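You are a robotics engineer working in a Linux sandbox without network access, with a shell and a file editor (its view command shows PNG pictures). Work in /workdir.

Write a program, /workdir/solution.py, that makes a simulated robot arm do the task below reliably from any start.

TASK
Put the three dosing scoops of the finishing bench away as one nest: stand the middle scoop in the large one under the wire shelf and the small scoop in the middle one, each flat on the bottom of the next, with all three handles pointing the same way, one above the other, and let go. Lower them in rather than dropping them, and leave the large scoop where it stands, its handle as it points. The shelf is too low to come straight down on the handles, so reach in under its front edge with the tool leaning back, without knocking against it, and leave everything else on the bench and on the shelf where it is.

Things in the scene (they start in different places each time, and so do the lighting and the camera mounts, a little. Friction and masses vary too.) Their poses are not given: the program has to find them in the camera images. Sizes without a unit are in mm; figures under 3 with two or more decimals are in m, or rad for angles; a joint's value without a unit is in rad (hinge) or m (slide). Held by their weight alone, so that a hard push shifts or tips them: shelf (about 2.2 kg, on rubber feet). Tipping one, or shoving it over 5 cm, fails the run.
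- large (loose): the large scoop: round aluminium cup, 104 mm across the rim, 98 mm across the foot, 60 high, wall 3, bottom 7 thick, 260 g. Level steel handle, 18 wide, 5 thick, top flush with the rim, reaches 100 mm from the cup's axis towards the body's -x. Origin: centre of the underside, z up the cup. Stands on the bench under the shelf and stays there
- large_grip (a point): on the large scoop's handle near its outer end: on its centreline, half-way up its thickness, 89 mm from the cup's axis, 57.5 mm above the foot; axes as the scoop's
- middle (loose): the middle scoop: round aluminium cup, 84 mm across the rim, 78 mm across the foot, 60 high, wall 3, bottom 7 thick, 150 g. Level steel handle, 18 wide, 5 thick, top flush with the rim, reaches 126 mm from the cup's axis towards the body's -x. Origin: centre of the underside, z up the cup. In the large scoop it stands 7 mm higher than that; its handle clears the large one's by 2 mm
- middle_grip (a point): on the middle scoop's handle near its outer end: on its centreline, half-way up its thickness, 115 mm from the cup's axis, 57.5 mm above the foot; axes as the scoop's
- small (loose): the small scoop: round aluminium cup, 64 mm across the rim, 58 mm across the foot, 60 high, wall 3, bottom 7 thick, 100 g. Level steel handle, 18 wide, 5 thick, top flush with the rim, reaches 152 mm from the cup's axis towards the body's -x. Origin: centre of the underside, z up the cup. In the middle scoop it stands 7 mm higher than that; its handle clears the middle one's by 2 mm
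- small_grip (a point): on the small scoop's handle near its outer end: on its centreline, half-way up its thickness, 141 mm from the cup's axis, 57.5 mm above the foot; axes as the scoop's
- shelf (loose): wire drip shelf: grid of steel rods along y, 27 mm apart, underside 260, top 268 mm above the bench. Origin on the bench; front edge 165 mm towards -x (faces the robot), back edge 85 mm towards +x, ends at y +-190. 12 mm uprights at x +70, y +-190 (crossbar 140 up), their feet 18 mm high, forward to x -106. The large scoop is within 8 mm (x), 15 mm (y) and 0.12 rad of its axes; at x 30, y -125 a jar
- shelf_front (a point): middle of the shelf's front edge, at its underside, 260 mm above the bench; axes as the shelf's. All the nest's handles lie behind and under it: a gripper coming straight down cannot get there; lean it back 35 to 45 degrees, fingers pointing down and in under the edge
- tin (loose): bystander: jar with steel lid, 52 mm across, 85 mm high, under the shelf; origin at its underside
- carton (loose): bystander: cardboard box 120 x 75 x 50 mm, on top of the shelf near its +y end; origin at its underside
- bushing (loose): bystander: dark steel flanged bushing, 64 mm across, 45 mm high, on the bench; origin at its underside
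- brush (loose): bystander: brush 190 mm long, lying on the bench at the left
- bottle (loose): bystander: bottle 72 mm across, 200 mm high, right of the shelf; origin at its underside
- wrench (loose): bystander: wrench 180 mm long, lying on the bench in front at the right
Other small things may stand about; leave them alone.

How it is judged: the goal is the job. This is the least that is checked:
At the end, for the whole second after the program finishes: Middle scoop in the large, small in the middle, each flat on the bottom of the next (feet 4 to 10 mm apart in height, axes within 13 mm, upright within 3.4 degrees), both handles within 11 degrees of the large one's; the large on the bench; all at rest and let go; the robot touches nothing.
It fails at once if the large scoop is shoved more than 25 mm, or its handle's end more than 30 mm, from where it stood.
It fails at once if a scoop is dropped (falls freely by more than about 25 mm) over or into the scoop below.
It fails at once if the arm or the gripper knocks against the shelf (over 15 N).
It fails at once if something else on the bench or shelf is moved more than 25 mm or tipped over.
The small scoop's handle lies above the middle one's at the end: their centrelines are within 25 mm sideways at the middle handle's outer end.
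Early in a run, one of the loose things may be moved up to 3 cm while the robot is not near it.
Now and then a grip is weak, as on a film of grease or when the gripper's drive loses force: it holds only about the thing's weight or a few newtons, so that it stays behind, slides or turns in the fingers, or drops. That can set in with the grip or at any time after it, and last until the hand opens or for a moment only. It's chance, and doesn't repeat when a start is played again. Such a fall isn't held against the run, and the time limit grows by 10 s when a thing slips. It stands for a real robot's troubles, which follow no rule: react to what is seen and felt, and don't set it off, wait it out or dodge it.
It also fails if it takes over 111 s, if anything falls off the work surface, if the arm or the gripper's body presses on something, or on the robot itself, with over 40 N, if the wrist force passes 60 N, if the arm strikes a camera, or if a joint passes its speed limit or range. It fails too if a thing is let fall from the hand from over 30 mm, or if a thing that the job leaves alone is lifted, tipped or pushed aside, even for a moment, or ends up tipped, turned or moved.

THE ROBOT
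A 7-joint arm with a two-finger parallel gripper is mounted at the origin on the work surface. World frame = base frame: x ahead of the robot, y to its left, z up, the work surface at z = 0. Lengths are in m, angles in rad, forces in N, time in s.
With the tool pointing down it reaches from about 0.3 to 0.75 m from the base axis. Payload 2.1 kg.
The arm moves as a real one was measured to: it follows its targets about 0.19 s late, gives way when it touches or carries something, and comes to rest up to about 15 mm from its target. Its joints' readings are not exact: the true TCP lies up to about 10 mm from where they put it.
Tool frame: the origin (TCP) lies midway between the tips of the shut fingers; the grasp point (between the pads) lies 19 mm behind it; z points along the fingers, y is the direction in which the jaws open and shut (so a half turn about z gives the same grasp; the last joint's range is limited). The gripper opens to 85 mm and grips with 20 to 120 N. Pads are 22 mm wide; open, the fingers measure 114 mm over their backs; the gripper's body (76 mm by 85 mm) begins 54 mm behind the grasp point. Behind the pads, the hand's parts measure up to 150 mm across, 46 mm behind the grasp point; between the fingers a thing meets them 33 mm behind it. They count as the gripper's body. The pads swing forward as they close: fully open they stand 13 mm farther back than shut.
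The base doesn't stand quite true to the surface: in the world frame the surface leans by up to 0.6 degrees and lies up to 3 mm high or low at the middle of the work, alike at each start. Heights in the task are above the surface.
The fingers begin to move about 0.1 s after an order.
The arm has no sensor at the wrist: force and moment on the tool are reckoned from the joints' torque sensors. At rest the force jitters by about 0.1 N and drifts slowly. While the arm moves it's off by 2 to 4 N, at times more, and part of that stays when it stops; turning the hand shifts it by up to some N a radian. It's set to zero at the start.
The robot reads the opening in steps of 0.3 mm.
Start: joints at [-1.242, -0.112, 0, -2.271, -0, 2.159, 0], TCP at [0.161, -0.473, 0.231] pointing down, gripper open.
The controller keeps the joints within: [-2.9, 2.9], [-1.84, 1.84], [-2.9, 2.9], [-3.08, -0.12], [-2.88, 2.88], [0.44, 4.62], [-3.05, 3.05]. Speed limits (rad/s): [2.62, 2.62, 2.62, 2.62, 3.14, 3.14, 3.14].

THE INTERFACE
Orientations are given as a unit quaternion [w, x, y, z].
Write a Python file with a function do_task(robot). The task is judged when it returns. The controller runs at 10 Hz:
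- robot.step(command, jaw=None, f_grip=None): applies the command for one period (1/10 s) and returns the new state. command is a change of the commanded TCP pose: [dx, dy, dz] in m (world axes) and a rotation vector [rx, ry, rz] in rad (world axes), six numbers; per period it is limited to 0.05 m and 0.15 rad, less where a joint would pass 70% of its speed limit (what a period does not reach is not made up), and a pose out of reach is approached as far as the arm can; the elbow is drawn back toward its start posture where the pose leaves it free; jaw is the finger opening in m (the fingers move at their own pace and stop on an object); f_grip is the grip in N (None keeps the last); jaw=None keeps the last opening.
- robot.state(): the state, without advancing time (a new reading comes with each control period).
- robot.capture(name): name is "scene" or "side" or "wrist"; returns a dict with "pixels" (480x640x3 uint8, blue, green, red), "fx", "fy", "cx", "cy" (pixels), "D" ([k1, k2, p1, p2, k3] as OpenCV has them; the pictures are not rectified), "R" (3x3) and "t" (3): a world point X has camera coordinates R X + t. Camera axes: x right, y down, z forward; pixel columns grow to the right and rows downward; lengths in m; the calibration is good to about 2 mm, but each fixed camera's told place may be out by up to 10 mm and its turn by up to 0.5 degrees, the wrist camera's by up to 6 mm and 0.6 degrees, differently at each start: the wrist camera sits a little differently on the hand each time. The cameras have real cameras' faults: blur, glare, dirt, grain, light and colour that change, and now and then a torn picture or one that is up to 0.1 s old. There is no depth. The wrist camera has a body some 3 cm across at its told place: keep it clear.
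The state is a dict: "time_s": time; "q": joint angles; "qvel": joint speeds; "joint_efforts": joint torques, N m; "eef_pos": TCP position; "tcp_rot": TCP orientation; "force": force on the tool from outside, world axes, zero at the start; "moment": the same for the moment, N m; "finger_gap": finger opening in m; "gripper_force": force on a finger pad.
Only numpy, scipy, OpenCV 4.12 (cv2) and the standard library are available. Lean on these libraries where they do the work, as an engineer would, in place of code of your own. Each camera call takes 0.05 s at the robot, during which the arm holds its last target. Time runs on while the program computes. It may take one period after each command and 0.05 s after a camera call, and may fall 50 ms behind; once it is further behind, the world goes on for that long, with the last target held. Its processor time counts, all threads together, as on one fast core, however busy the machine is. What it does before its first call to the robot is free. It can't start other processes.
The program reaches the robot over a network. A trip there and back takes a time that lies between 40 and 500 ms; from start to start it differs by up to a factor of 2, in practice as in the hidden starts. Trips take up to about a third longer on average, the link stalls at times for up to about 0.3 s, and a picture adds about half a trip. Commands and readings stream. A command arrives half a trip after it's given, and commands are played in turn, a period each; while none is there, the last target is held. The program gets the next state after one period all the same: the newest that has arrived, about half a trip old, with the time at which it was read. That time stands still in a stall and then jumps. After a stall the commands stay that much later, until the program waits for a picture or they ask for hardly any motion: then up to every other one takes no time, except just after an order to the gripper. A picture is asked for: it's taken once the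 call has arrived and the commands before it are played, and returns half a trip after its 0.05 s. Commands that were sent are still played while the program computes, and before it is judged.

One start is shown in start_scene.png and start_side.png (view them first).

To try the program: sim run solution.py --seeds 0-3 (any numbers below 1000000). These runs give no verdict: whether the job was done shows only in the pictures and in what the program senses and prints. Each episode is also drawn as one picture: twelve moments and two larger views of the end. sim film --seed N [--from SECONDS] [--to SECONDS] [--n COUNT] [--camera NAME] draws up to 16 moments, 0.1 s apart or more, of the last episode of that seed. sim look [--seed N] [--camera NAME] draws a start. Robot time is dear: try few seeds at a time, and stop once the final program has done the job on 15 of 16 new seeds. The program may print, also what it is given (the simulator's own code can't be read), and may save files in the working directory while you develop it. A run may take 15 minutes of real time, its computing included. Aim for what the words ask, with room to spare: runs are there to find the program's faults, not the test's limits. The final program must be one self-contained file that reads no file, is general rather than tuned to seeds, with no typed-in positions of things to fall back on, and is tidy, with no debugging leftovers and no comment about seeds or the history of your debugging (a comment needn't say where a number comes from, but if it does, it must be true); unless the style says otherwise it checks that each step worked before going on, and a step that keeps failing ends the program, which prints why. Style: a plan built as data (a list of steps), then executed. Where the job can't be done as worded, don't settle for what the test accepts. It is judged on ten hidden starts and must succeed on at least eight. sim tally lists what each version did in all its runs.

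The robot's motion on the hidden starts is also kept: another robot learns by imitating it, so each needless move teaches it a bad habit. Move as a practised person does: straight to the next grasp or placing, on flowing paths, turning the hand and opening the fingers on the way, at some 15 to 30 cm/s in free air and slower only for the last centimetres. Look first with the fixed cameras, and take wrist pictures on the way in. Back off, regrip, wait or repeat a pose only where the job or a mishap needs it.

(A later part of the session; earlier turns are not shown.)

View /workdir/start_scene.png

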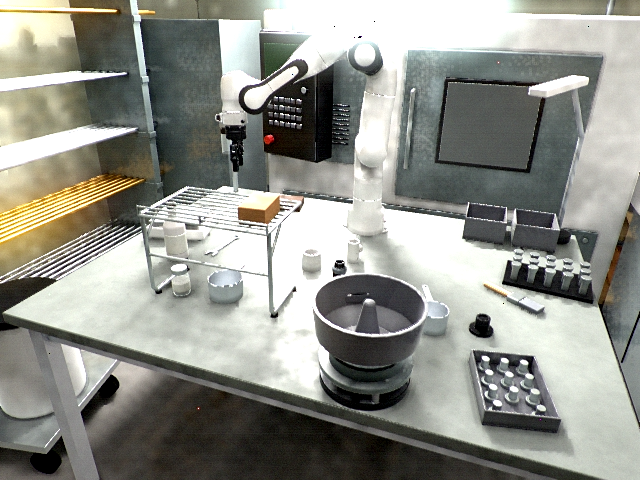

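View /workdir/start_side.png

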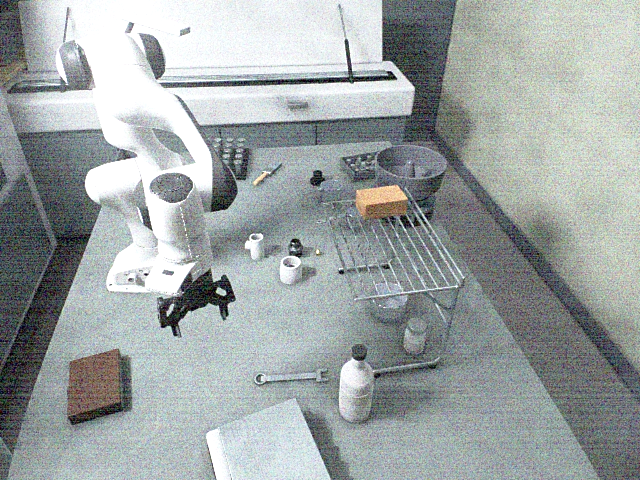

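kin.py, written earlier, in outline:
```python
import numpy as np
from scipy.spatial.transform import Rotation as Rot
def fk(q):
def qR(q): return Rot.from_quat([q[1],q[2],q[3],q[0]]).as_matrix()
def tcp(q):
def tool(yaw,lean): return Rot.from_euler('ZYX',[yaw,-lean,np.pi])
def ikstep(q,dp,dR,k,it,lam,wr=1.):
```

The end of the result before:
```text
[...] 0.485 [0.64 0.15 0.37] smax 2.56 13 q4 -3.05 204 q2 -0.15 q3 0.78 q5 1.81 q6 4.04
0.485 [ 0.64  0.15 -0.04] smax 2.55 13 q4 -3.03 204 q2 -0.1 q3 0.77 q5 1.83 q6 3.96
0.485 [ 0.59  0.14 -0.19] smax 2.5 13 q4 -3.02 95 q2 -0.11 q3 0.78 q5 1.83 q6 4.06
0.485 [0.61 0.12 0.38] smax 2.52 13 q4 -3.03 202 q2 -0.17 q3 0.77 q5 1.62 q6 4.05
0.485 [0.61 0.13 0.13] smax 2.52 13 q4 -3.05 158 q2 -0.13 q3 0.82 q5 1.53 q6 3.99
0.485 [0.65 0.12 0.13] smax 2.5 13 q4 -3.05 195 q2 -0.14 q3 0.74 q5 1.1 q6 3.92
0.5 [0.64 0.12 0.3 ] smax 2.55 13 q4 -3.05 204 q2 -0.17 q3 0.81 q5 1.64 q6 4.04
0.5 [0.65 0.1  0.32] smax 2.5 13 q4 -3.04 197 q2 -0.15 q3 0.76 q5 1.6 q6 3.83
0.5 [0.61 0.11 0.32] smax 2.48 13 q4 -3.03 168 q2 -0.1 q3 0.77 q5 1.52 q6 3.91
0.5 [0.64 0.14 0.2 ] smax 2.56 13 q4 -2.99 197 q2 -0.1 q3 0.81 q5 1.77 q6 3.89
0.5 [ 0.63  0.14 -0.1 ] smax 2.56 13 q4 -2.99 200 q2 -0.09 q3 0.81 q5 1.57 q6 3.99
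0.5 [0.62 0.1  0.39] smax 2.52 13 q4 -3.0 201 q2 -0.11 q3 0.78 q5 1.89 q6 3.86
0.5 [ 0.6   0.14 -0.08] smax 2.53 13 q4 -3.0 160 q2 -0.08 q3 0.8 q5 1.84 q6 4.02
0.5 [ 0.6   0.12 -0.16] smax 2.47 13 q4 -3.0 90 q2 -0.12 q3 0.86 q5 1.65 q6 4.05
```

```bash
cd /workdir; python3 - <<'E'
import pickle,cv2,numpy as np
rows=[]
for k in range(4):
    d=pickle.load(open(f'data/p1_{k}.pkl','rb'))
    W={p['tag']:p['cam']['pixels'] for p in d['pics'] if p['name']=='wrist'}
    def n(im,x,y): 
        c=im[y:y+100,x:x+130];return cv2.resize(cv2.convertScaleAbs(c,alpha=120/c.mean()),None,fx=4.5,fy=4.5,interpolation=cv2.INTER_CUBIC)
    rows.append(np.hstack([n(W['D'],140,205),n(W['D'],290,215),n(W['F'],280,205)]))
cv2.imwrite('v.png',np.vstack(rows))
E
```

View /workdir/v.png

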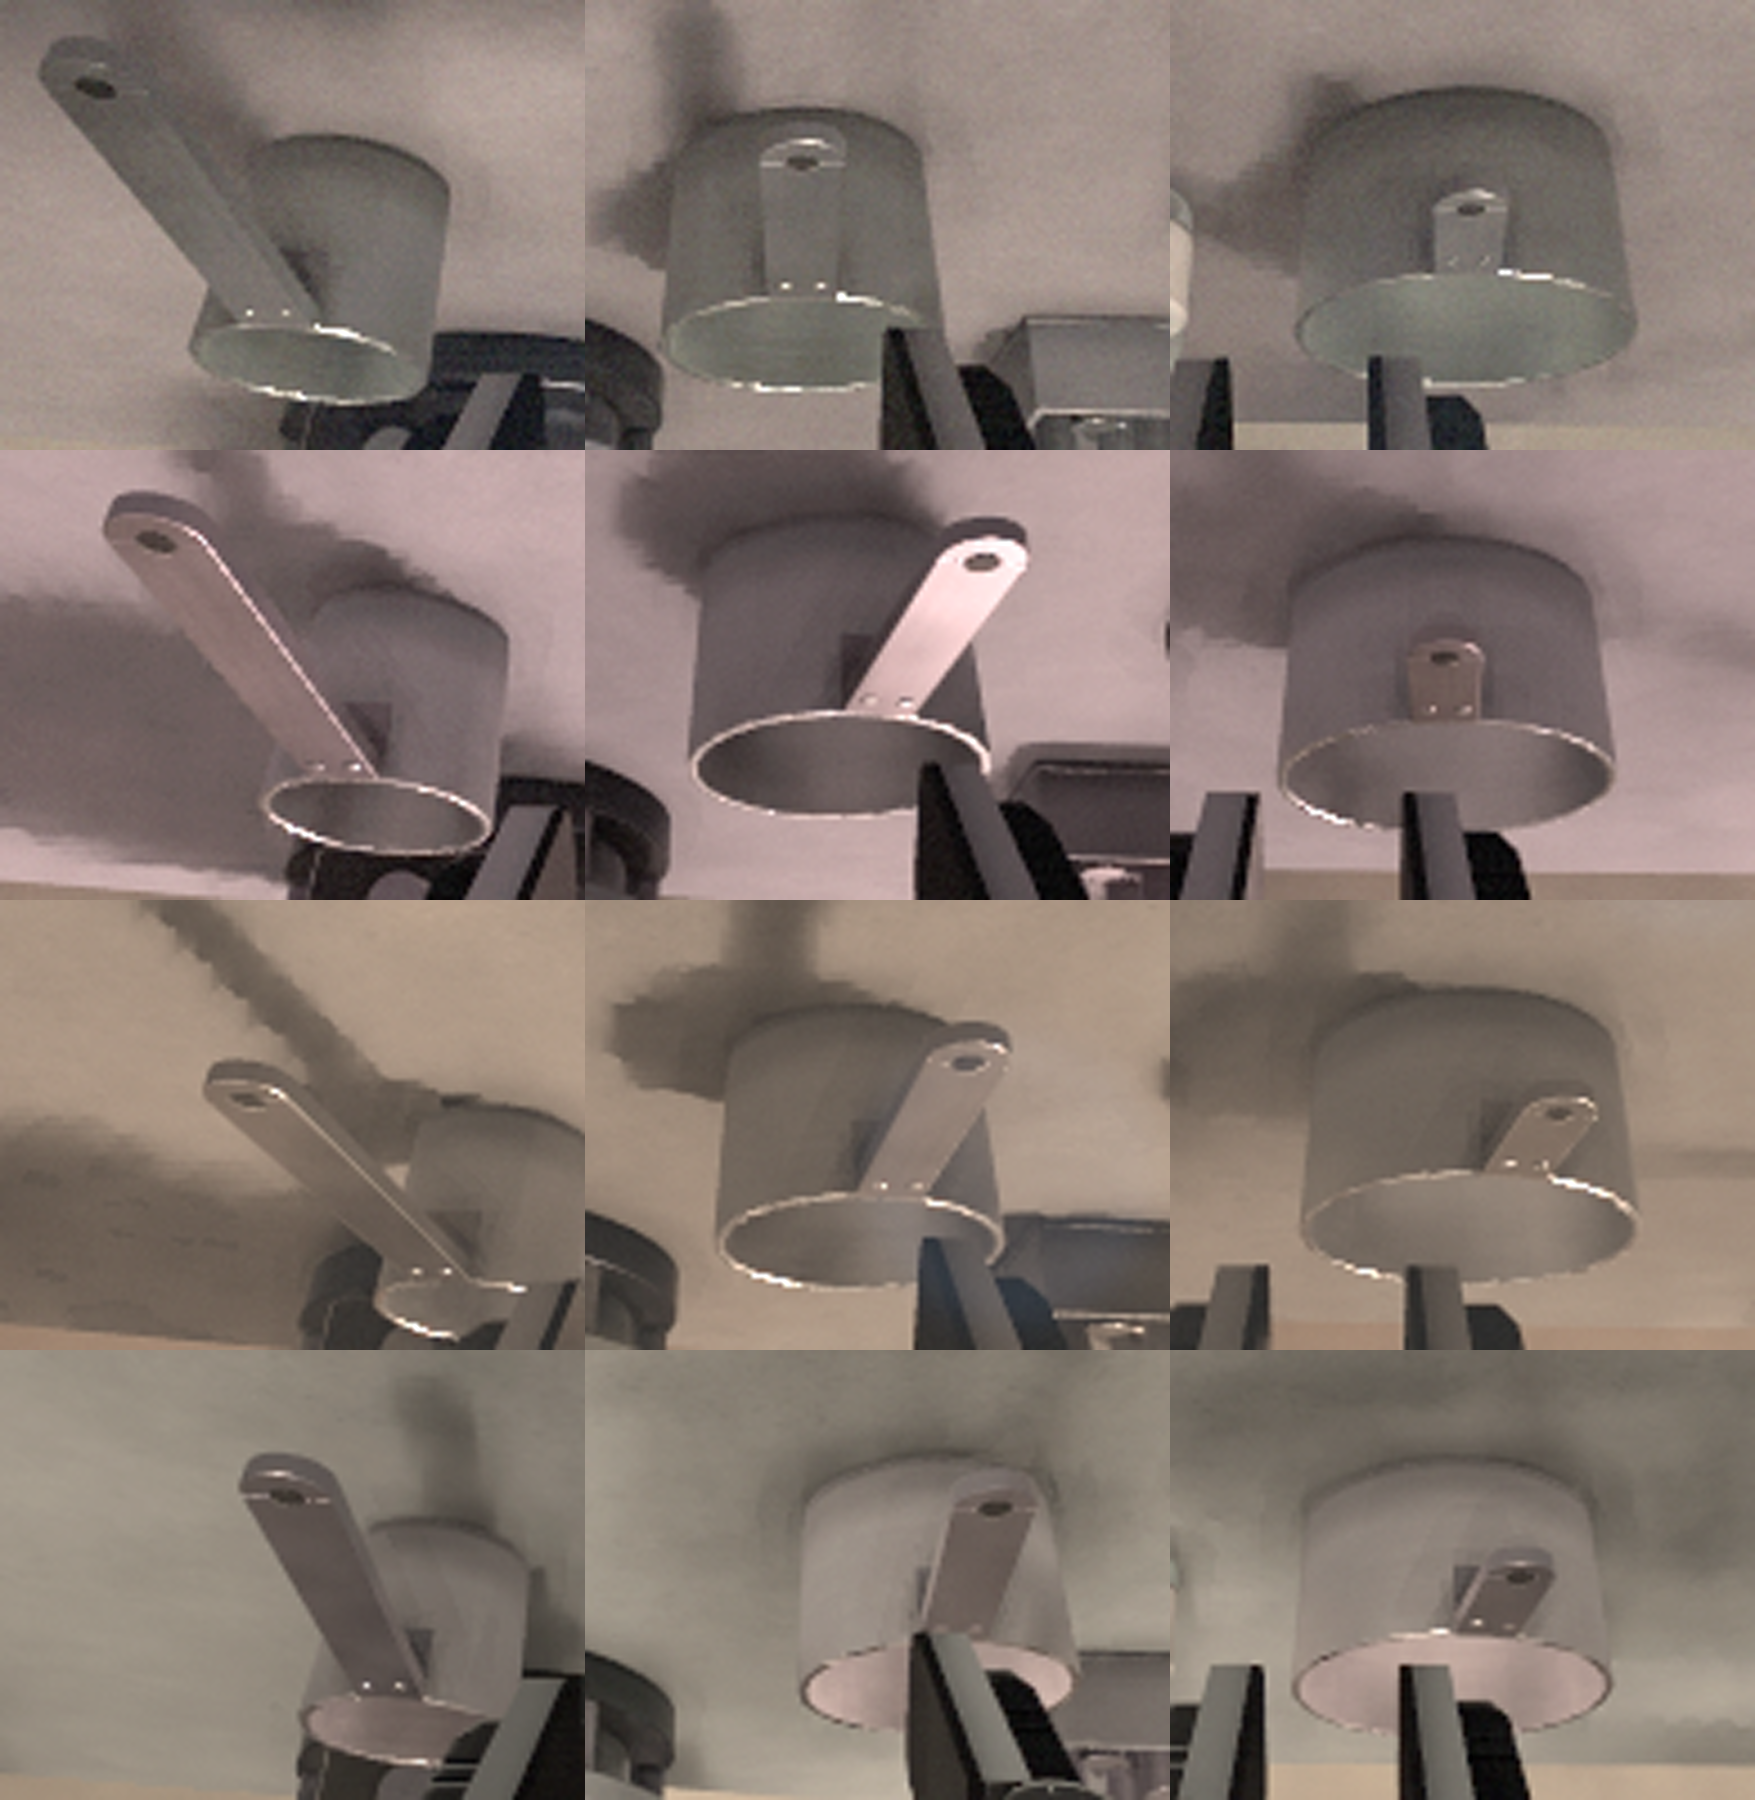

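```bash
cd /workdir; cat > vis.py <<'E'
import cv2
import numpy as np
from scipy.spatial.transform import Rotation

cv2.setNumThreads(1)

# ---------------------------------------------------------------- geometry

CUP_HEIGHT, WALL, NEST_RISE = 0.060, 0.003, 0.007
HANDLE_HALF, HANDLE_MID = 0.009, 0.0575
RIM = {"large": 0.052, "middle": 0.042, "small": 0.032}      # radius of the rim
REACH = {"large": 0.100, "middle": 0.126, "small": 0.152}    # cup axis to handle end
SHELF_FRONT, SHELF_UNDERSIDE, SHELF_POST, SHELF_END = -0.165, 0.260, 0.070, 0.190
PAD_HALF, PAD_LENGTH, PAD_SWING, FULL_GAP = 0.011, 0.0375, 0.013, 0.085


def pose(xyz=(0, 0, 0), yaw=0.0, pitch=0.0):
    T = np.eye(4)
    T[:3, :3] = Rotation.from_euler("ZY", [yaw, pitch]).as_matrix()
    T[:3, 3] = xyz
    return T


def twist(d):
    """The pose that a small shift d[:3] and turn d[3:] make."""
    T = pose(d[:3])
    T[:3, :3] = Rotation.from_rotvec(d[3:]).as_matrix()
    return T


def untwist(T):
    return np.r_[T[:3, 3], Rotation.from_matrix(T[:3, :3]).as_rotvec()]


inv = np.linalg.inv


def apply(T, points):
    return points @ T[:3, :3].T + T[:3, 3]


def yaw_of(T):
    return np.arctan2(T[1, 0], T[0, 0])


def tilt_of(T):
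    return np.arccos(np.clip(T[2, 2], -1, 1))


def wrap(angle):
    return (angle + np.pi) % (2 * np.pi) - np.pi


# Edge models are arrays with one row for each sample: its place and its direction.

def line(a, b, n):
    a, b = np.array(a, float), np.array(b, float)
    s = (np.arange(n)[:, None] + 0.5) / n
    return np.c_[a + s * (b - a), np.tile((b - a) / np.linalg.norm(b - a), (n, 1))]


def arc(x, z, radius, start, stop, n):
    a = start + (stop - start) * (np.arange(n) + 0.5) / n
    c, s = np.cos(a), np.sin(a)
    return np.c_[x + radius * c, radius * s, np.full(n, z), -s, c, np.zeros(n)]


def cup_edges(name, eye, n):
    """Rim, near foot and side outlines of a cup seen from eye, given in the cup's frame."""
    rim, foot = RIM[name], RIM[name] - WALL
    facing = np.arctan2(eye[1], eye[0])
    half = np.arccos(np.clip((foot + WALL * eye[2] / CUP_HEIGHT) / np.hypot(*eye[:2]), -1, 1))
    parts = [arc(0, CUP_HEIGHT - 0.0005, rim - WALL / 2, 0, 2 * np.pi, 4 * n),
             arc(0, 0, foot, facing - 0.9 * half, facing + 0.9 * half, 2 * n)]
    for a in (facing - half, facing + half):
        c, s = np.cos(a), np.sin(a)
        parts.append(line((foot * c, foot * s, 0.003), (rim * c, rim * s, CUP_HEIGHT - 0.004), n))
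    return np.vstack(parts)


def handle_edges(name, eye, n):
    """Outline of a handle seen from eye: the lower edge where a flank faces the eye."""
    end = -REACH[name] + HANDLE_HALF
    top, bottom = CUP_HEIGHT, 2 * HANDLE_MID - CUP_HEIGHT
    edges = np.vstack([line((-RIM[name] - 0.002, HANDLE_HALF, top), (end, HANDLE_HALF, top), n),
                       arc(end, top, HANDLE_HALF, np.pi / 2, 3 * np.pi / 2, n // 2),
                       line((end, -HANDLE_HALF, top), (-RIM[name] - 0.002, -HANDLE_HALF, top), n)])
    outward = np.c_[edges[:, 4], -edges[:, 3]]
    lower = edges[np.sum(outward * (eye[:2] - edges[:, :2]), axis=1) > 0]
    lower[:, 2] = bottom
    return np.vstack([edges, lower])


def scoop_edges(name, eye, n=14):
    return np.vstack([cup_edges(name, eye, n), handle_edges(name, eye, n + n // 2)])


def shelf_edges(n=12):
    z = SHELF_UNDERSIDE + 0.004
    parts = [line((SHELF_FRONT, -SHELF_END, z), (SHELF_FRONT, SHELF_END, z), 2 * n),
             line((SHELF_POST, -SHELF_END, 0.14), (SHELF_POST, SHELF_END, 0.14), n)]
    for y in (-SHELF_END, SHELF_END):
        parts += [line((SHELF_FRONT, y, z), (SHELF_POST, y, z), n),
                  line((SHELF_POST, y, 0.04), (SHELF_POST, y, 0.25), n),
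                  line((-0.100, y, 0.012), (0.045, y, 0.012), n)]
    return np.vstack(parts)


def pad_tip(gap):
    """Tool z of the pads' tips, which swing back as the fingers open."""
    return -PAD_SWING * (gap / FULL_GAP) ** 2


def pad_edges(gap, n=10):
    """Outlines of the two pads that stand out against the bench, in the tool frame."""
    tip, parts = pad_tip(gap), []
    for y in (-gap / 2, gap / 2):
        parts += [line((-0.009, y, tip), (0.009, y, tip), n),
                  line((PAD_HALF, y, tip - 0.003), (PAD_HALF, y, tip - 0.025), n),
                  line((-PAD_HALF, y * 1.02, tip), (-PAD_HALF, y * 1.14, tip), n // 2)]
    return np.vstack(parts)


def hidden_by_scoop(name, T, points, eye):
    """Which of the points the wall or the handle of a scoop at T hides from eye."""
    back = inv(T)
    p = apply(back, points)
    d = apply(back, eye) - p
    d /= np.linalg.norm(d, axis=1, keepdims=True)
    a, b = np.sum(d[:, :2] ** 2, axis=1) + 1e-9, np.sum(p[:, :2] * d[:, :2], axis=1)
    root = b * b - a * (np.sum(p[:, :2] ** 2, axis=1) - (RIM[name] - WALL - 0.0005) ** 2)
    hidden = np.zeros(len(p), bool)
    for sign in (-1, 1):
        s = (-b + sign * np.sqrt(np.maximum(root, 0))) / a
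        z = p[:, 2] + s * d[:, 2]
        hidden |= (root > 0) & (s > 0.008) & (z > 0) & (z < CUP_HEIGHT - 0.001)
    s = (HANDLE_MID - p[:, 2]) / (d[:, 2] + 1e-9)
    q = p + s[:, None] * d
    return hidden | ((s * np.abs(d[:, 2]) > 0.003) & (np.abs(q[:, 1]) < HANDLE_HALF + 0.001)
                     & (q[:, 0] < -RIM[name]) & (q[:, 0] > -REACH[name] - 0.003))


# ---------------------------------------------------------------- vision

class Picture:
    """A rectified picture, reduced to its colour gradients in units of its own grain."""

    BINS = 8

    def __init__(self, shot, blur=0.8):
        self.K = np.array([[shot["fx"], 0, shot["cx"]], [0, shot["fy"], shot["cy"]], [0, 0, 1]])
        self.T = np.eye(4)
        self.T[:3, :3], self.T[:3, 3] = shot["R"], shot["t"]
        pixels = shot["pixels"]
        if np.any(shot["D"]):
            pixels = cv2.undistort(pixels, self.K, np.asarray(shot["D"], float))
        self.pixels = pixels
        colour = cv2.cvtColor(np.sqrt(pixels.astype(np.float32)), cv2.COLOR_BGR2YCrCb)
        colour = cv2.GaussianBlur(colour, (0, 0), blur)
        gx, gy = (cv2.Sobel(colour, cv2.CV_32F, *order) for order in ((1, 0), (0, 1)))
        grain = 1.5 * np.median(np.abs(gx[::6, ::6]), axis=(0, 1)) + 0.02
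        self.gx, self.gy = (cv2.transform(g, np.diag(1 / grain)) for g in (gx, gy))
        self.mask = np.zeros(pixels.shape[:2], np.uint8)
        self.mask[4:-4, 4:-4] = 1
        self._maps = None

    @property
    def eye(self):
        return inv(self.T)[:3, 3]

    def project(self, points):
        h = points @ (self.K @ self.T[:3, :3]).T.astype(points.dtype) + (self.K @ self.T[:3, 3]).astype(points.dtype)
        return h[..., :2] / np.maximum(h[..., 2:], 0.01)

    def pixel(self, uv):
        height, width = self.mask.shape
        return (np.clip(uv[..., 1] + 0.5, 0, height - 1).astype(int),
                np.clip(uv[..., 0] + 0.5, 0, width - 1).astype(int))

    def mask_hand(self, tool, gap):
        """Leave out what the fingers and the palm cover."""
        tip = pad_tip(gap)
        boxes = [((-0.04, 0.04), (-0.075, 0.075), (-0.085, -0.068))]
        for s in (-1, 1):
            boxes += [((-0.013, 0.013), (s * (gap / 2 - 0.002), s * (gap / 2 + 0.010)), (tip - 0.04, tip + 0.001)),
                      ((-0.011, 0.013), (s * gap / 2, s * (gap / 2 + 0.017)), (tip - 0.07, tip - 0.012)),
                      ((-0.016, 0.020), (s * (gap / 2 - 0.003), s * 0.075), (-0.085, tip - 0.040))]
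        for box in boxes:
            corners = np.stack(np.meshgrid(*box), axis=-1).reshape(-1, 3)
            hull = cv2.convexHull(np.round(self.project(apply(tool, corners))).astype(np.int32))
            cv2.fillConvexPoly(self.mask, hull, 0)

    def maps(self):
        """For each edge direction, how much the surroundings of a pixel look like such an edge."""
        if self._maps is None:
            ones = np.ones((1, 3), np.float32)
            xx, yy, xy = (cv2.GaussianBlur(cv2.transform(g, ones), (0, 0), 0.9)
                          for g in (self.gx ** 2, self.gy ** 2, self.gx * self.gy))
            scale = self.mask / (xx + yy + 14.0)
            c, s = (xx - yy) * scale, 2 * xy * scale
            maps = []
            for a in 2 * np.pi * np.arange(self.BINS) / self.BINS:
                m = np.maximum(cv2.addWeighted(c, -np.cos(a), s, -np.sin(a), 0), 0) ** 2
                m = cv2.blur(cv2.dilate(m, np.ones((3, 3), np.uint8)), (3, 3))
                maps.append(m - 0.7 * cv2.blur(m, (21, 21)))
            self._maps = np.stack(maps)
        return self._maps

    def score(self, edges, places):
        """How well an edge model fits at each of the places, rows of x, y, z and yaw."""
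        edges, places = edges.astype(np.float32), places.astype(np.float32)
        c, s = np.cos(places[:, 3:]), np.sin(places[:, 3:])

        def seen(p):
            return self.project(np.stack([places[:, :1] + c * p[:, 0] - s * p[:, 1],
                                          places[:, 1:2] + s * p[:, 0] + c * p[:, 1],
                                          places[:, 2:3] + p[:, 2]], axis=-1))
        uv = seen(edges[:, :3])
        along = seen(edges[:, :3] + 0.002 * edges[:, 3:]) - uv
        bins = np.round(np.arctan2(along[..., 1], along[..., 0]) * (self.BINS / np.pi)).astype(int)
        return self.maps()[(bins % self.BINS, *self.pixel(uv))].mean(axis=1)

    def fit(self, model, start, spread, hidden=None, widths=(2.5, 2.0, 1.6, 1.3, 1.1, 1.0, 1.0), prior=None):
        """Draw a body's edges onto those of the picture.

        model(eye) gives the edges in the body's frame, spread the doubt about the prior pose
        along and about its own axes. Returns the pose and the share of edges that were met.
        """
        T, prior = start, start if prior is None else prior
        steps = np.linspace(-2.5, 2.5, 15)
        weight = 1 / np.asarray(spread) ** 2
        for width in widths:
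            edges = model(apply(inv(T), self.eye))
            points = apply(T, edges[:, :3])
            keep = self.mask[self.pixel(self.project(points))] > 0
            if hidden is not None:
                keep &= ~hidden(T, points, self.eye)
            if keep.sum() < 12:
                return T, 0.0
            edges, points = edges[keep], points[keep]
            uv = self.project(points)
            along = self.project(points + 0.001 * edges[:, 3:] @ T[:3, :3].T) - uv
            along /= np.linalg.norm(along, axis=1, keepdims=True) + 1e-9
            normal = np.c_[-along[:, 1], along[:, 0]]
            energy = self._energy(uv, along, normal, steps * width)
            pull = energy ** 0.75 * np.exp(-0.5 * steps ** 2)
            offset = width * (pull @ steps) / (pull.sum(axis=1) + 1e-9)
            strength = energy[:, 5:10].mean(axis=1)
            trust = strength / (strength + 10.0)
            jacobian = np.stack([np.sum(normal * (self.project(apply(T @ nudge, edges[:, :3])) - uv), axis=1)
                                 for nudge in NUDGES], axis=1) / NUDGE
            w = trust / (0.6 * width) ** 2
            step = np.linalg.solve(jacobian.T @ (w[:, None] * jacobian) + np.diag(weight),
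                                   jacobian.T @ (w * 1.5 * offset) + weight * untwist(inv(T) @ prior))
            T = T @ twist(step)
        self.drawn = (uv, trust)
        return T, float(trust.mean())

    def _energy(self, uv, along, normal, offsets):
        """Squared gradient across each edge sample, at the offsets, averaged along the edge."""
        at = (uv[:, None, None] + offsets[:, None, None] * normal[:, None, None]
              + np.array([-1.5, 0, 1.5])[:, None] * along[:, None, None])
        at = at.reshape(len(uv), -1, 2).astype(np.float32)
        gx, gy = (cv2.remap(g, at, None, cv2.INTER_LINEAR).reshape(len(uv), len(offsets), 3, 3).mean(axis=2)
                  for g in (self.gx, self.gy))
        nx, ny = normal[:, 0, None, None], normal[:, 1, None, None]
        return np.maximum(np.sum((gx * nx + gy * ny) ** 2 - (gx * ny - gy * nx) ** 2, axis=2), 0)


NUDGE = 1e-4
NUDGES = [twist(NUDGE * d) for d in np.eye(6)]


def grid(*axes):
    return np.stack(np.meshgrid(*axes, indexing="ij"), axis=-1).reshape(-1, len(axes))


def peaks(places, scores, count, apart):
    """Indices of the best places that lie apart from each other."""
    scores, best = scores.copy(), []
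    for _ in range(count):
        best.append(np.argmax(scores))
        scores[np.linalg.norm(places[:, :2] - places[best[-1], :2], axis=1) < apart] = -np.inf
    return best


def search_scoop(picture, name, spots, z, yaws, count=12):
    """Candidates (score, pose) for an upright scoop on one of the spots, the best first."""
    to_eye = picture.eye[:2] - spots
    places = np.c_[spots, np.full(len(spots), z), np.arctan2(to_eye[:, 1], to_eye[:, 0])]
    eye = np.array([np.median(np.linalg.norm(to_eye, axis=1)), 0, picture.eye[2] - z])
    cups = picture.score(cup_edges(name, eye, 5), places)
    handle = handle_edges(name, np.array([-0.07, 0, 1]), 8)
    found = []
    for i in peaks(places, cups, count, 0.009):
        turned = grid(spots[i, :1], spots[i, 1:], [z], yaws)
        handles = picture.score(handle, turned)
        best = turned[np.argmax(handles)]
        found.append((0.6 * cups[i] + 0.4 * handles.max(), pose(best[:3], best[3])))
    return sorted(found, key=lambda f: -f[0])
E
cat > tv.py <<'E'
import pickle,time,sys
from vis import *
from kin import qR
np.set_printoptions(precision=1,suppress=True,linewidth=200)
def toolT(s):
    T=np.eye(4);T[:3,:3]=qR(s['tcp_rot']);T[:3,3]=s['eef_pos'];return T
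def draw(P,k=4,size=(140,110)):
    uv,tr=P.drawn;c=((uv.max(0)+uv.min(0))/2).astype(int);x0=np.clip(c[0]-size[0]//2,0,640-size[0]);y0=np.clip(c[1]-size[1]//2,0,480-size[1])
    im=P.pixels[y0:y0+size[1],x0:x0+size[0]];v=cv2.resize(cv2.convertScaleAbs(im,alpha=120/im.mean()),None,fx=k,fy=k,interpolation=cv2.INTER_CUBIC)
    for (u,w),t in zip(uv,tr): cv2.circle(v,(int((u-x0+.5)*k),int((w-y0+.5)*k)),1,(0,int(255*t),int(255*(1-t))),-1)
    return v
if __name__=='__main__':
  rows=[]
  for k in range(4):
    d=pickle.load(open(f'data/p1_{k}.pkl','rb'))
    W={p['tag']:p for p in d['pics'] if p['name']=='wrist'}
    p=W['start'];t=time.time();P=Picture(p['cam']);T0=toolT(p['s']);mount=P.T@T0;print('pic',time.time()-t)
    e=pad_edges(p['s']['finger_gap']);offs=grid(*[np.arange(-.008,.0081,.002)]*3)
    ew=np.c_[apply(T0,e[:,:3]),e[:,3:]@T0[:3,:3].T];t=time.time()
    sc=P.score(ew,np.c_[offs,np.zeros(len(offs))]);print('maps',time.time()-t)
    T,q=P.fit(lambda eye:e,pose(offs[sc.argmax()])@T0,[.005]*3+[.006]*3)
    fix=inv(T0)@T;print(k,'mount',untwist(fix)*1e3,q,sc.max(),mount[:3,3]*1e3)
    rows.append([cv2.resize(draw(P,2,(280,220)),(560,440))])
    for name,c,tags in(('middle',(.61,.32),'C D E'),('small',(.62,.125),'C D E'),('large',(.625,-.28),'B C E F0 F')):
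        for tag in tags.split():
            p=W[tag];P=Picture(p['cam']);tool=inv(P.T)@mount;P.T=mount@fix@inv(tool);P.mask_hand(tool,p['s']['finger_gap']);t=time.time()
            g=np.arange(-.06,.061,.004);f=search_scoop(P,name,grid(g,g)+c,0,np.arange(-np.pi,np.pi,.04));t1=time.time()
            T,q=P.fit(lambda eye:scoop_edges(name,eye),f[0][1],[.03,.03,.01,.01,.01,.2],lambda T,pts,eye:hidden_by_scoop(name,T,pts,eye),widths=(3,2.5,2,1.6,1.3,1.1,1,1,1,1))
            print('  ',name,tag,T[:3,3]*1e3,np.degrees(Rotation.from_matrix(T[:3,:3]).as_euler('ZYX')),'grip',apply(T,np.array([-REACH[name]+.011,0,.0575]))*1e3,round(q,2),round(f[0][0],2),f[0][1][:2,3]*1e3,round(t1-t,3),round(time.time()-t1,3))
            if (name,tag) in(('middle','D'),('large','F')): rows[-1].append(draw(P))
  cv2.imwrite('v.png',np.vstack([np.hstack(r) for r in rows]))
E
python3 tv.py
```

View /workdir/v.png

```text
pic 0.012789249420166016
maps 0.027525663375854492
0 mount [ 3.3  4.5 -3.5  0.4  9.5 -0.8] 0.9838825964943293 0.6486844 [ -2.   31.9 161.5]
   middle C [602.5 322.2   3.4] [-88.    0.1   0.5] grip [598.1 437.   61.1] 0.73 0.33 [606. 324.] 0.021 0.015
   middle D [601.5 327.1   2.9] [90.8 -0.9 -0.7] grip [602.4 211.3  58.7] 0.78 0.37 [606. 328.] 0.02 0.015
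   middle E [602.5 328.6   4.5] [17.6 -0.6  0.5] grip [492.5 293.1  60.8] 0.79 0.32 [610. 332.] 0.019 0.015
   small C [627.  160.1   4.7] [ 8.5 -0.4  1.2] grip [487.3 138.   61.1] 0.8 0.4 [632. 161.] 0.023 0.015
   small D [624.4 164.8   2.8] [ 8.9 -0.3  0.4] grip [484.9 142.5  59.6] 0.77 0.4 [628. 165.] 0.02 0.015
   small E [631.9 165.8  -0.2] [ 9.1 -0.4  0.4] grip [492.3 143.1  56.2] 0.85 0.25 [620. 165.] 0.022 0.013
   large B [ 622.3 -263.6   -0.3] [ 0.8 -0.   0. ] grip [ 533.2 -264.8   57.1] 0.0 0.05 [ 617. -260.] 0.019 0.002
   large C [ 637.9 -258.3   -0.5] [-76.    0.6   1.8] grip [ 614.8 -173.1   57.9] 0.42 0.13 [ 637. -256.] 0.022 0.014
   large E [ 633.  -247.8   -2.8] [-21.8  -0.1   1.7] grip [ 549.7 -216.2   54.6] 0.55 0.19 [ 625. -244.] 0.019 0.014
   large F0 [ 633.  -263.8   -0.8] [ 1.7  0.7 -0.7] grip [ 544.8 -265.8   57.8] 0.73 0.37 [ 633. -264.] 0.022 0.015
   large F [ 632.  -262.2   -3.5] [2.5 0.2 0.1] grip [ 543.3 -266.2   54.4] 0.74 0.38 [ 625. -264.] 0.018 0.015
pic 0.006916046142578125
maps 0.013311147689819336
1 mount [ 0.3  0.3 -5.3 -0.8 10.5  2. ] 0.9924981612306706 0.6706839 [ -2.   31.8 161.5]
   middle C [595.8 329.1  -4.8] [-96.1  -1.6  -1.2] grip [609.5 444.9  49.5] 0.75 0.44 [594. 328.] 0.019 0.015
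   middle D [593.1 331.   -1. ] [ 4.8 -1.2 -0.4] grip [477.3 321.8  54.1] 0.93 0.49 [586. 328.] 0.018 0.014
   middle E [586.5 330.3   5. ] [ 5.7 -1.2  0.3] grip [470.9 318.4  60.2] 0.87 0.37 [594. 336.] 0.018 0.014
   small C [632.3 175.3   4.4] [12.2 -0.8  0.4] grip [493.8 144.9  60. ] 0.94 0.51 [636. 177.] 0.019 0.014
   small D [631.3 179.7   1.8] [12.9 -0.8  0.1] grip [493.2 147.8  57.4] 0.88 0.4 [632. 177.] 0.018 0.014
   small E [635.  181.3   2.1] [12.7 -1.   0.1] grip [496.5 150.   57.1] 0.88 0.29 [632. 181.] 0.019 0.012
   large B [ 602.6 -311.6   -0.3] [-31.1  -0.   -0. ] grip [ 526.4 -265.6   57.2] 0.0 0.05 [ 601. -304.] 0.019 0.002
   large C [ 637.6 -265.     2.6] [-80.6  -0.1   1.2] grip [ 621.8 -177.3   60. ] 0.44 0.18 [ 641. -268.] 0.019 0.013
   large E [ 634.2 -255.4   -2.2] [-83.3   1.9   0.5] grip [ 623.6 -168.9   58.2] 0.49 0.21 [ 625. -252.] 0.018 0.013
   large F0 [ 640.9 -273.2   -2.2] [ 2.9 -0.1  0.5] grip [ 552.  -278.1   55.2] 0.88 0.48 [ 637. -272.] 0.019 0.015
   large F [ 638.4 -271.3   -4.6] [2.7 0.5 0.8] grip [ 550.  -276.2   53.6] 0.85 0.5 [ 629. -272.] 0.019 0.014
pic 0.0048503875732421875
maps 0.01358342170715332
2 mount [ 5.4 -0.3 -2.1  5.3  9.2  5.9] 0.9928290806835585 0.6699793 [ -2.   31.8 161.5]
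   middle C [603.1 336.6  -1.1] [-91.2   0.    0.1] grip [605.4 451.6  56.4] 0.84 0.48 [602. 336.] 0.019 0.015
   middle D [602.4 340.   -1.6] [ 8.4 -0.3 -0.4] grip [488.3 323.5  55.3] 0.91 0.44 [602. 340.] 0.019 0.014
   middle E [598.3 340.4   4.5] [-52.7  -0.6   0.9] grip [527.5 431.8  60.7] 0.79 0.38 [606. 348.] 0.019 0.014
   small C [642.5 160.  -16.5] [16.7  0.3 -2. ] grip [507.2 121.4  41.7] 0.6 0.23 [620. 157.] 0.019 0.015
   small D [631.1 129.4  18.4] [113.2  -4.5   3. ] grip [690.9  -2.8  64.6] 0.54 0.22 [680. 121.] 0.025 0.015
   small E [688.4 186.8 -14.1] [9.8 1.3 0.2] grip [550.9 162.8  46.7] 0.6 0.17 [664. 181.] 0.019 0.012
   large B [ 617.5 -282.    -4.4] [-10.2  -0.9   0. ] grip [ 529.  -266.1   51.8] 0.68 0.09 [ 613. -268.] 0.018 0.008
   large C [ 635.  -262.8   -2. ] [-38.   -0.5   0.5] grip [ 564.1 -208.1   54.7] 0.52 0.21 [ 633. -260.] 0.018 0.013
   large E [ 635.4 -255.4   -6.1] [161.   -0.5  -0.7] grip [ 719.8 -285.3   50.6] 0.85 0.32 [ 621. -244.] 0.018 0.014
   large F0 [ 632.5 -267.    -2.4] [-10.3   0.9   0.9] grip [ 545.7 -252.2   56.6] 0.87 0.49 [ 629. -268.] 0.018 0.014
   large F [ 633.6 -265.4   -5.6] [-11.2   0.    0.9] grip [ 546.1 -248.9   51.9] 0.87 0.46 [ 621. -268.] 0.018 0.015
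pic 0.003438711166381836
maps 0.0134429931640625
3 mount [-0.1  0.5  2.  -1.9  9.3 -2.9] 0.9831698028090698 0.6468767 [ -2.   31.8 161.5]
   middle C [601.8 361.7   2.3] [16.6  0.7  0.8] grip [492.5 328.2  61.2] 0.79 0.29 [602. 360.] 0.019 0.013
   middle D [605.3 368.4   3.6] [16.8 -1.3  0.5] grip [494.1 334.3  58.5] 0.87 0.32 [606. 368.] 0.019 0.012
   middle E [602.3 367.4   4.6] [17.1 -0.1  0.1] grip [492.2 333.5  61.8] 0.82 0.23 [606. 372.] 0.019 0.012
   small C [651.5 178.7   3.6] [ 7.4  1.5 -0.9] grip [513.1 161.7  64.8] 0.83 0.29 [656. 181.] 0.019 0.012
   small D [650.6 185.    1.5] [ 7.8 -0.   0. ] grip [510.9 166.   58.9] 0.89 0.32 [652. 185.] 0.019 0.012
   small E [662.1 187.7   2.4] [ 7.6 -1.5  0.1] grip [520.9 168.8  56.1] 0.88 0.17 [652. 185.] 0.019 0.01
   large B [ 592.1 -228.9    0.3] [-6.9  0.2  0.1] grip [ 503.9 -218.3   58.2] 0.15 0.01 [ 593. -232.] 0.018 0.009
   large C [ 657.3 -261.7    0.2] [-83.7   0.7   0.8] grip [ 646.7 -174.1   58.8] 0.61 0.25 [ 661. -264.] 0.019 0.014
   large E [ 656.5 -254.9   -3.2] [-7.4 -0.2  0.8] grip [ 567.9 -244.2   53.9] 0.85 0.27 [ 649. -248.] 0.019 0.014
   large F0 [ 658.7 -270.5   -0.3] [-9.  -0.4  0.3] grip [ 570.3 -256.9   56.5] 0.86 0.39 [ 657. -272.] 0.019 0.014
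   large F [ 658.8 -268.1   -2.7] [-8.3 -1.1  0.1] grip [ 569.6 -255.1   53.1] 0.84 0.35 [ 649. -268.] 0.017 0.014
```

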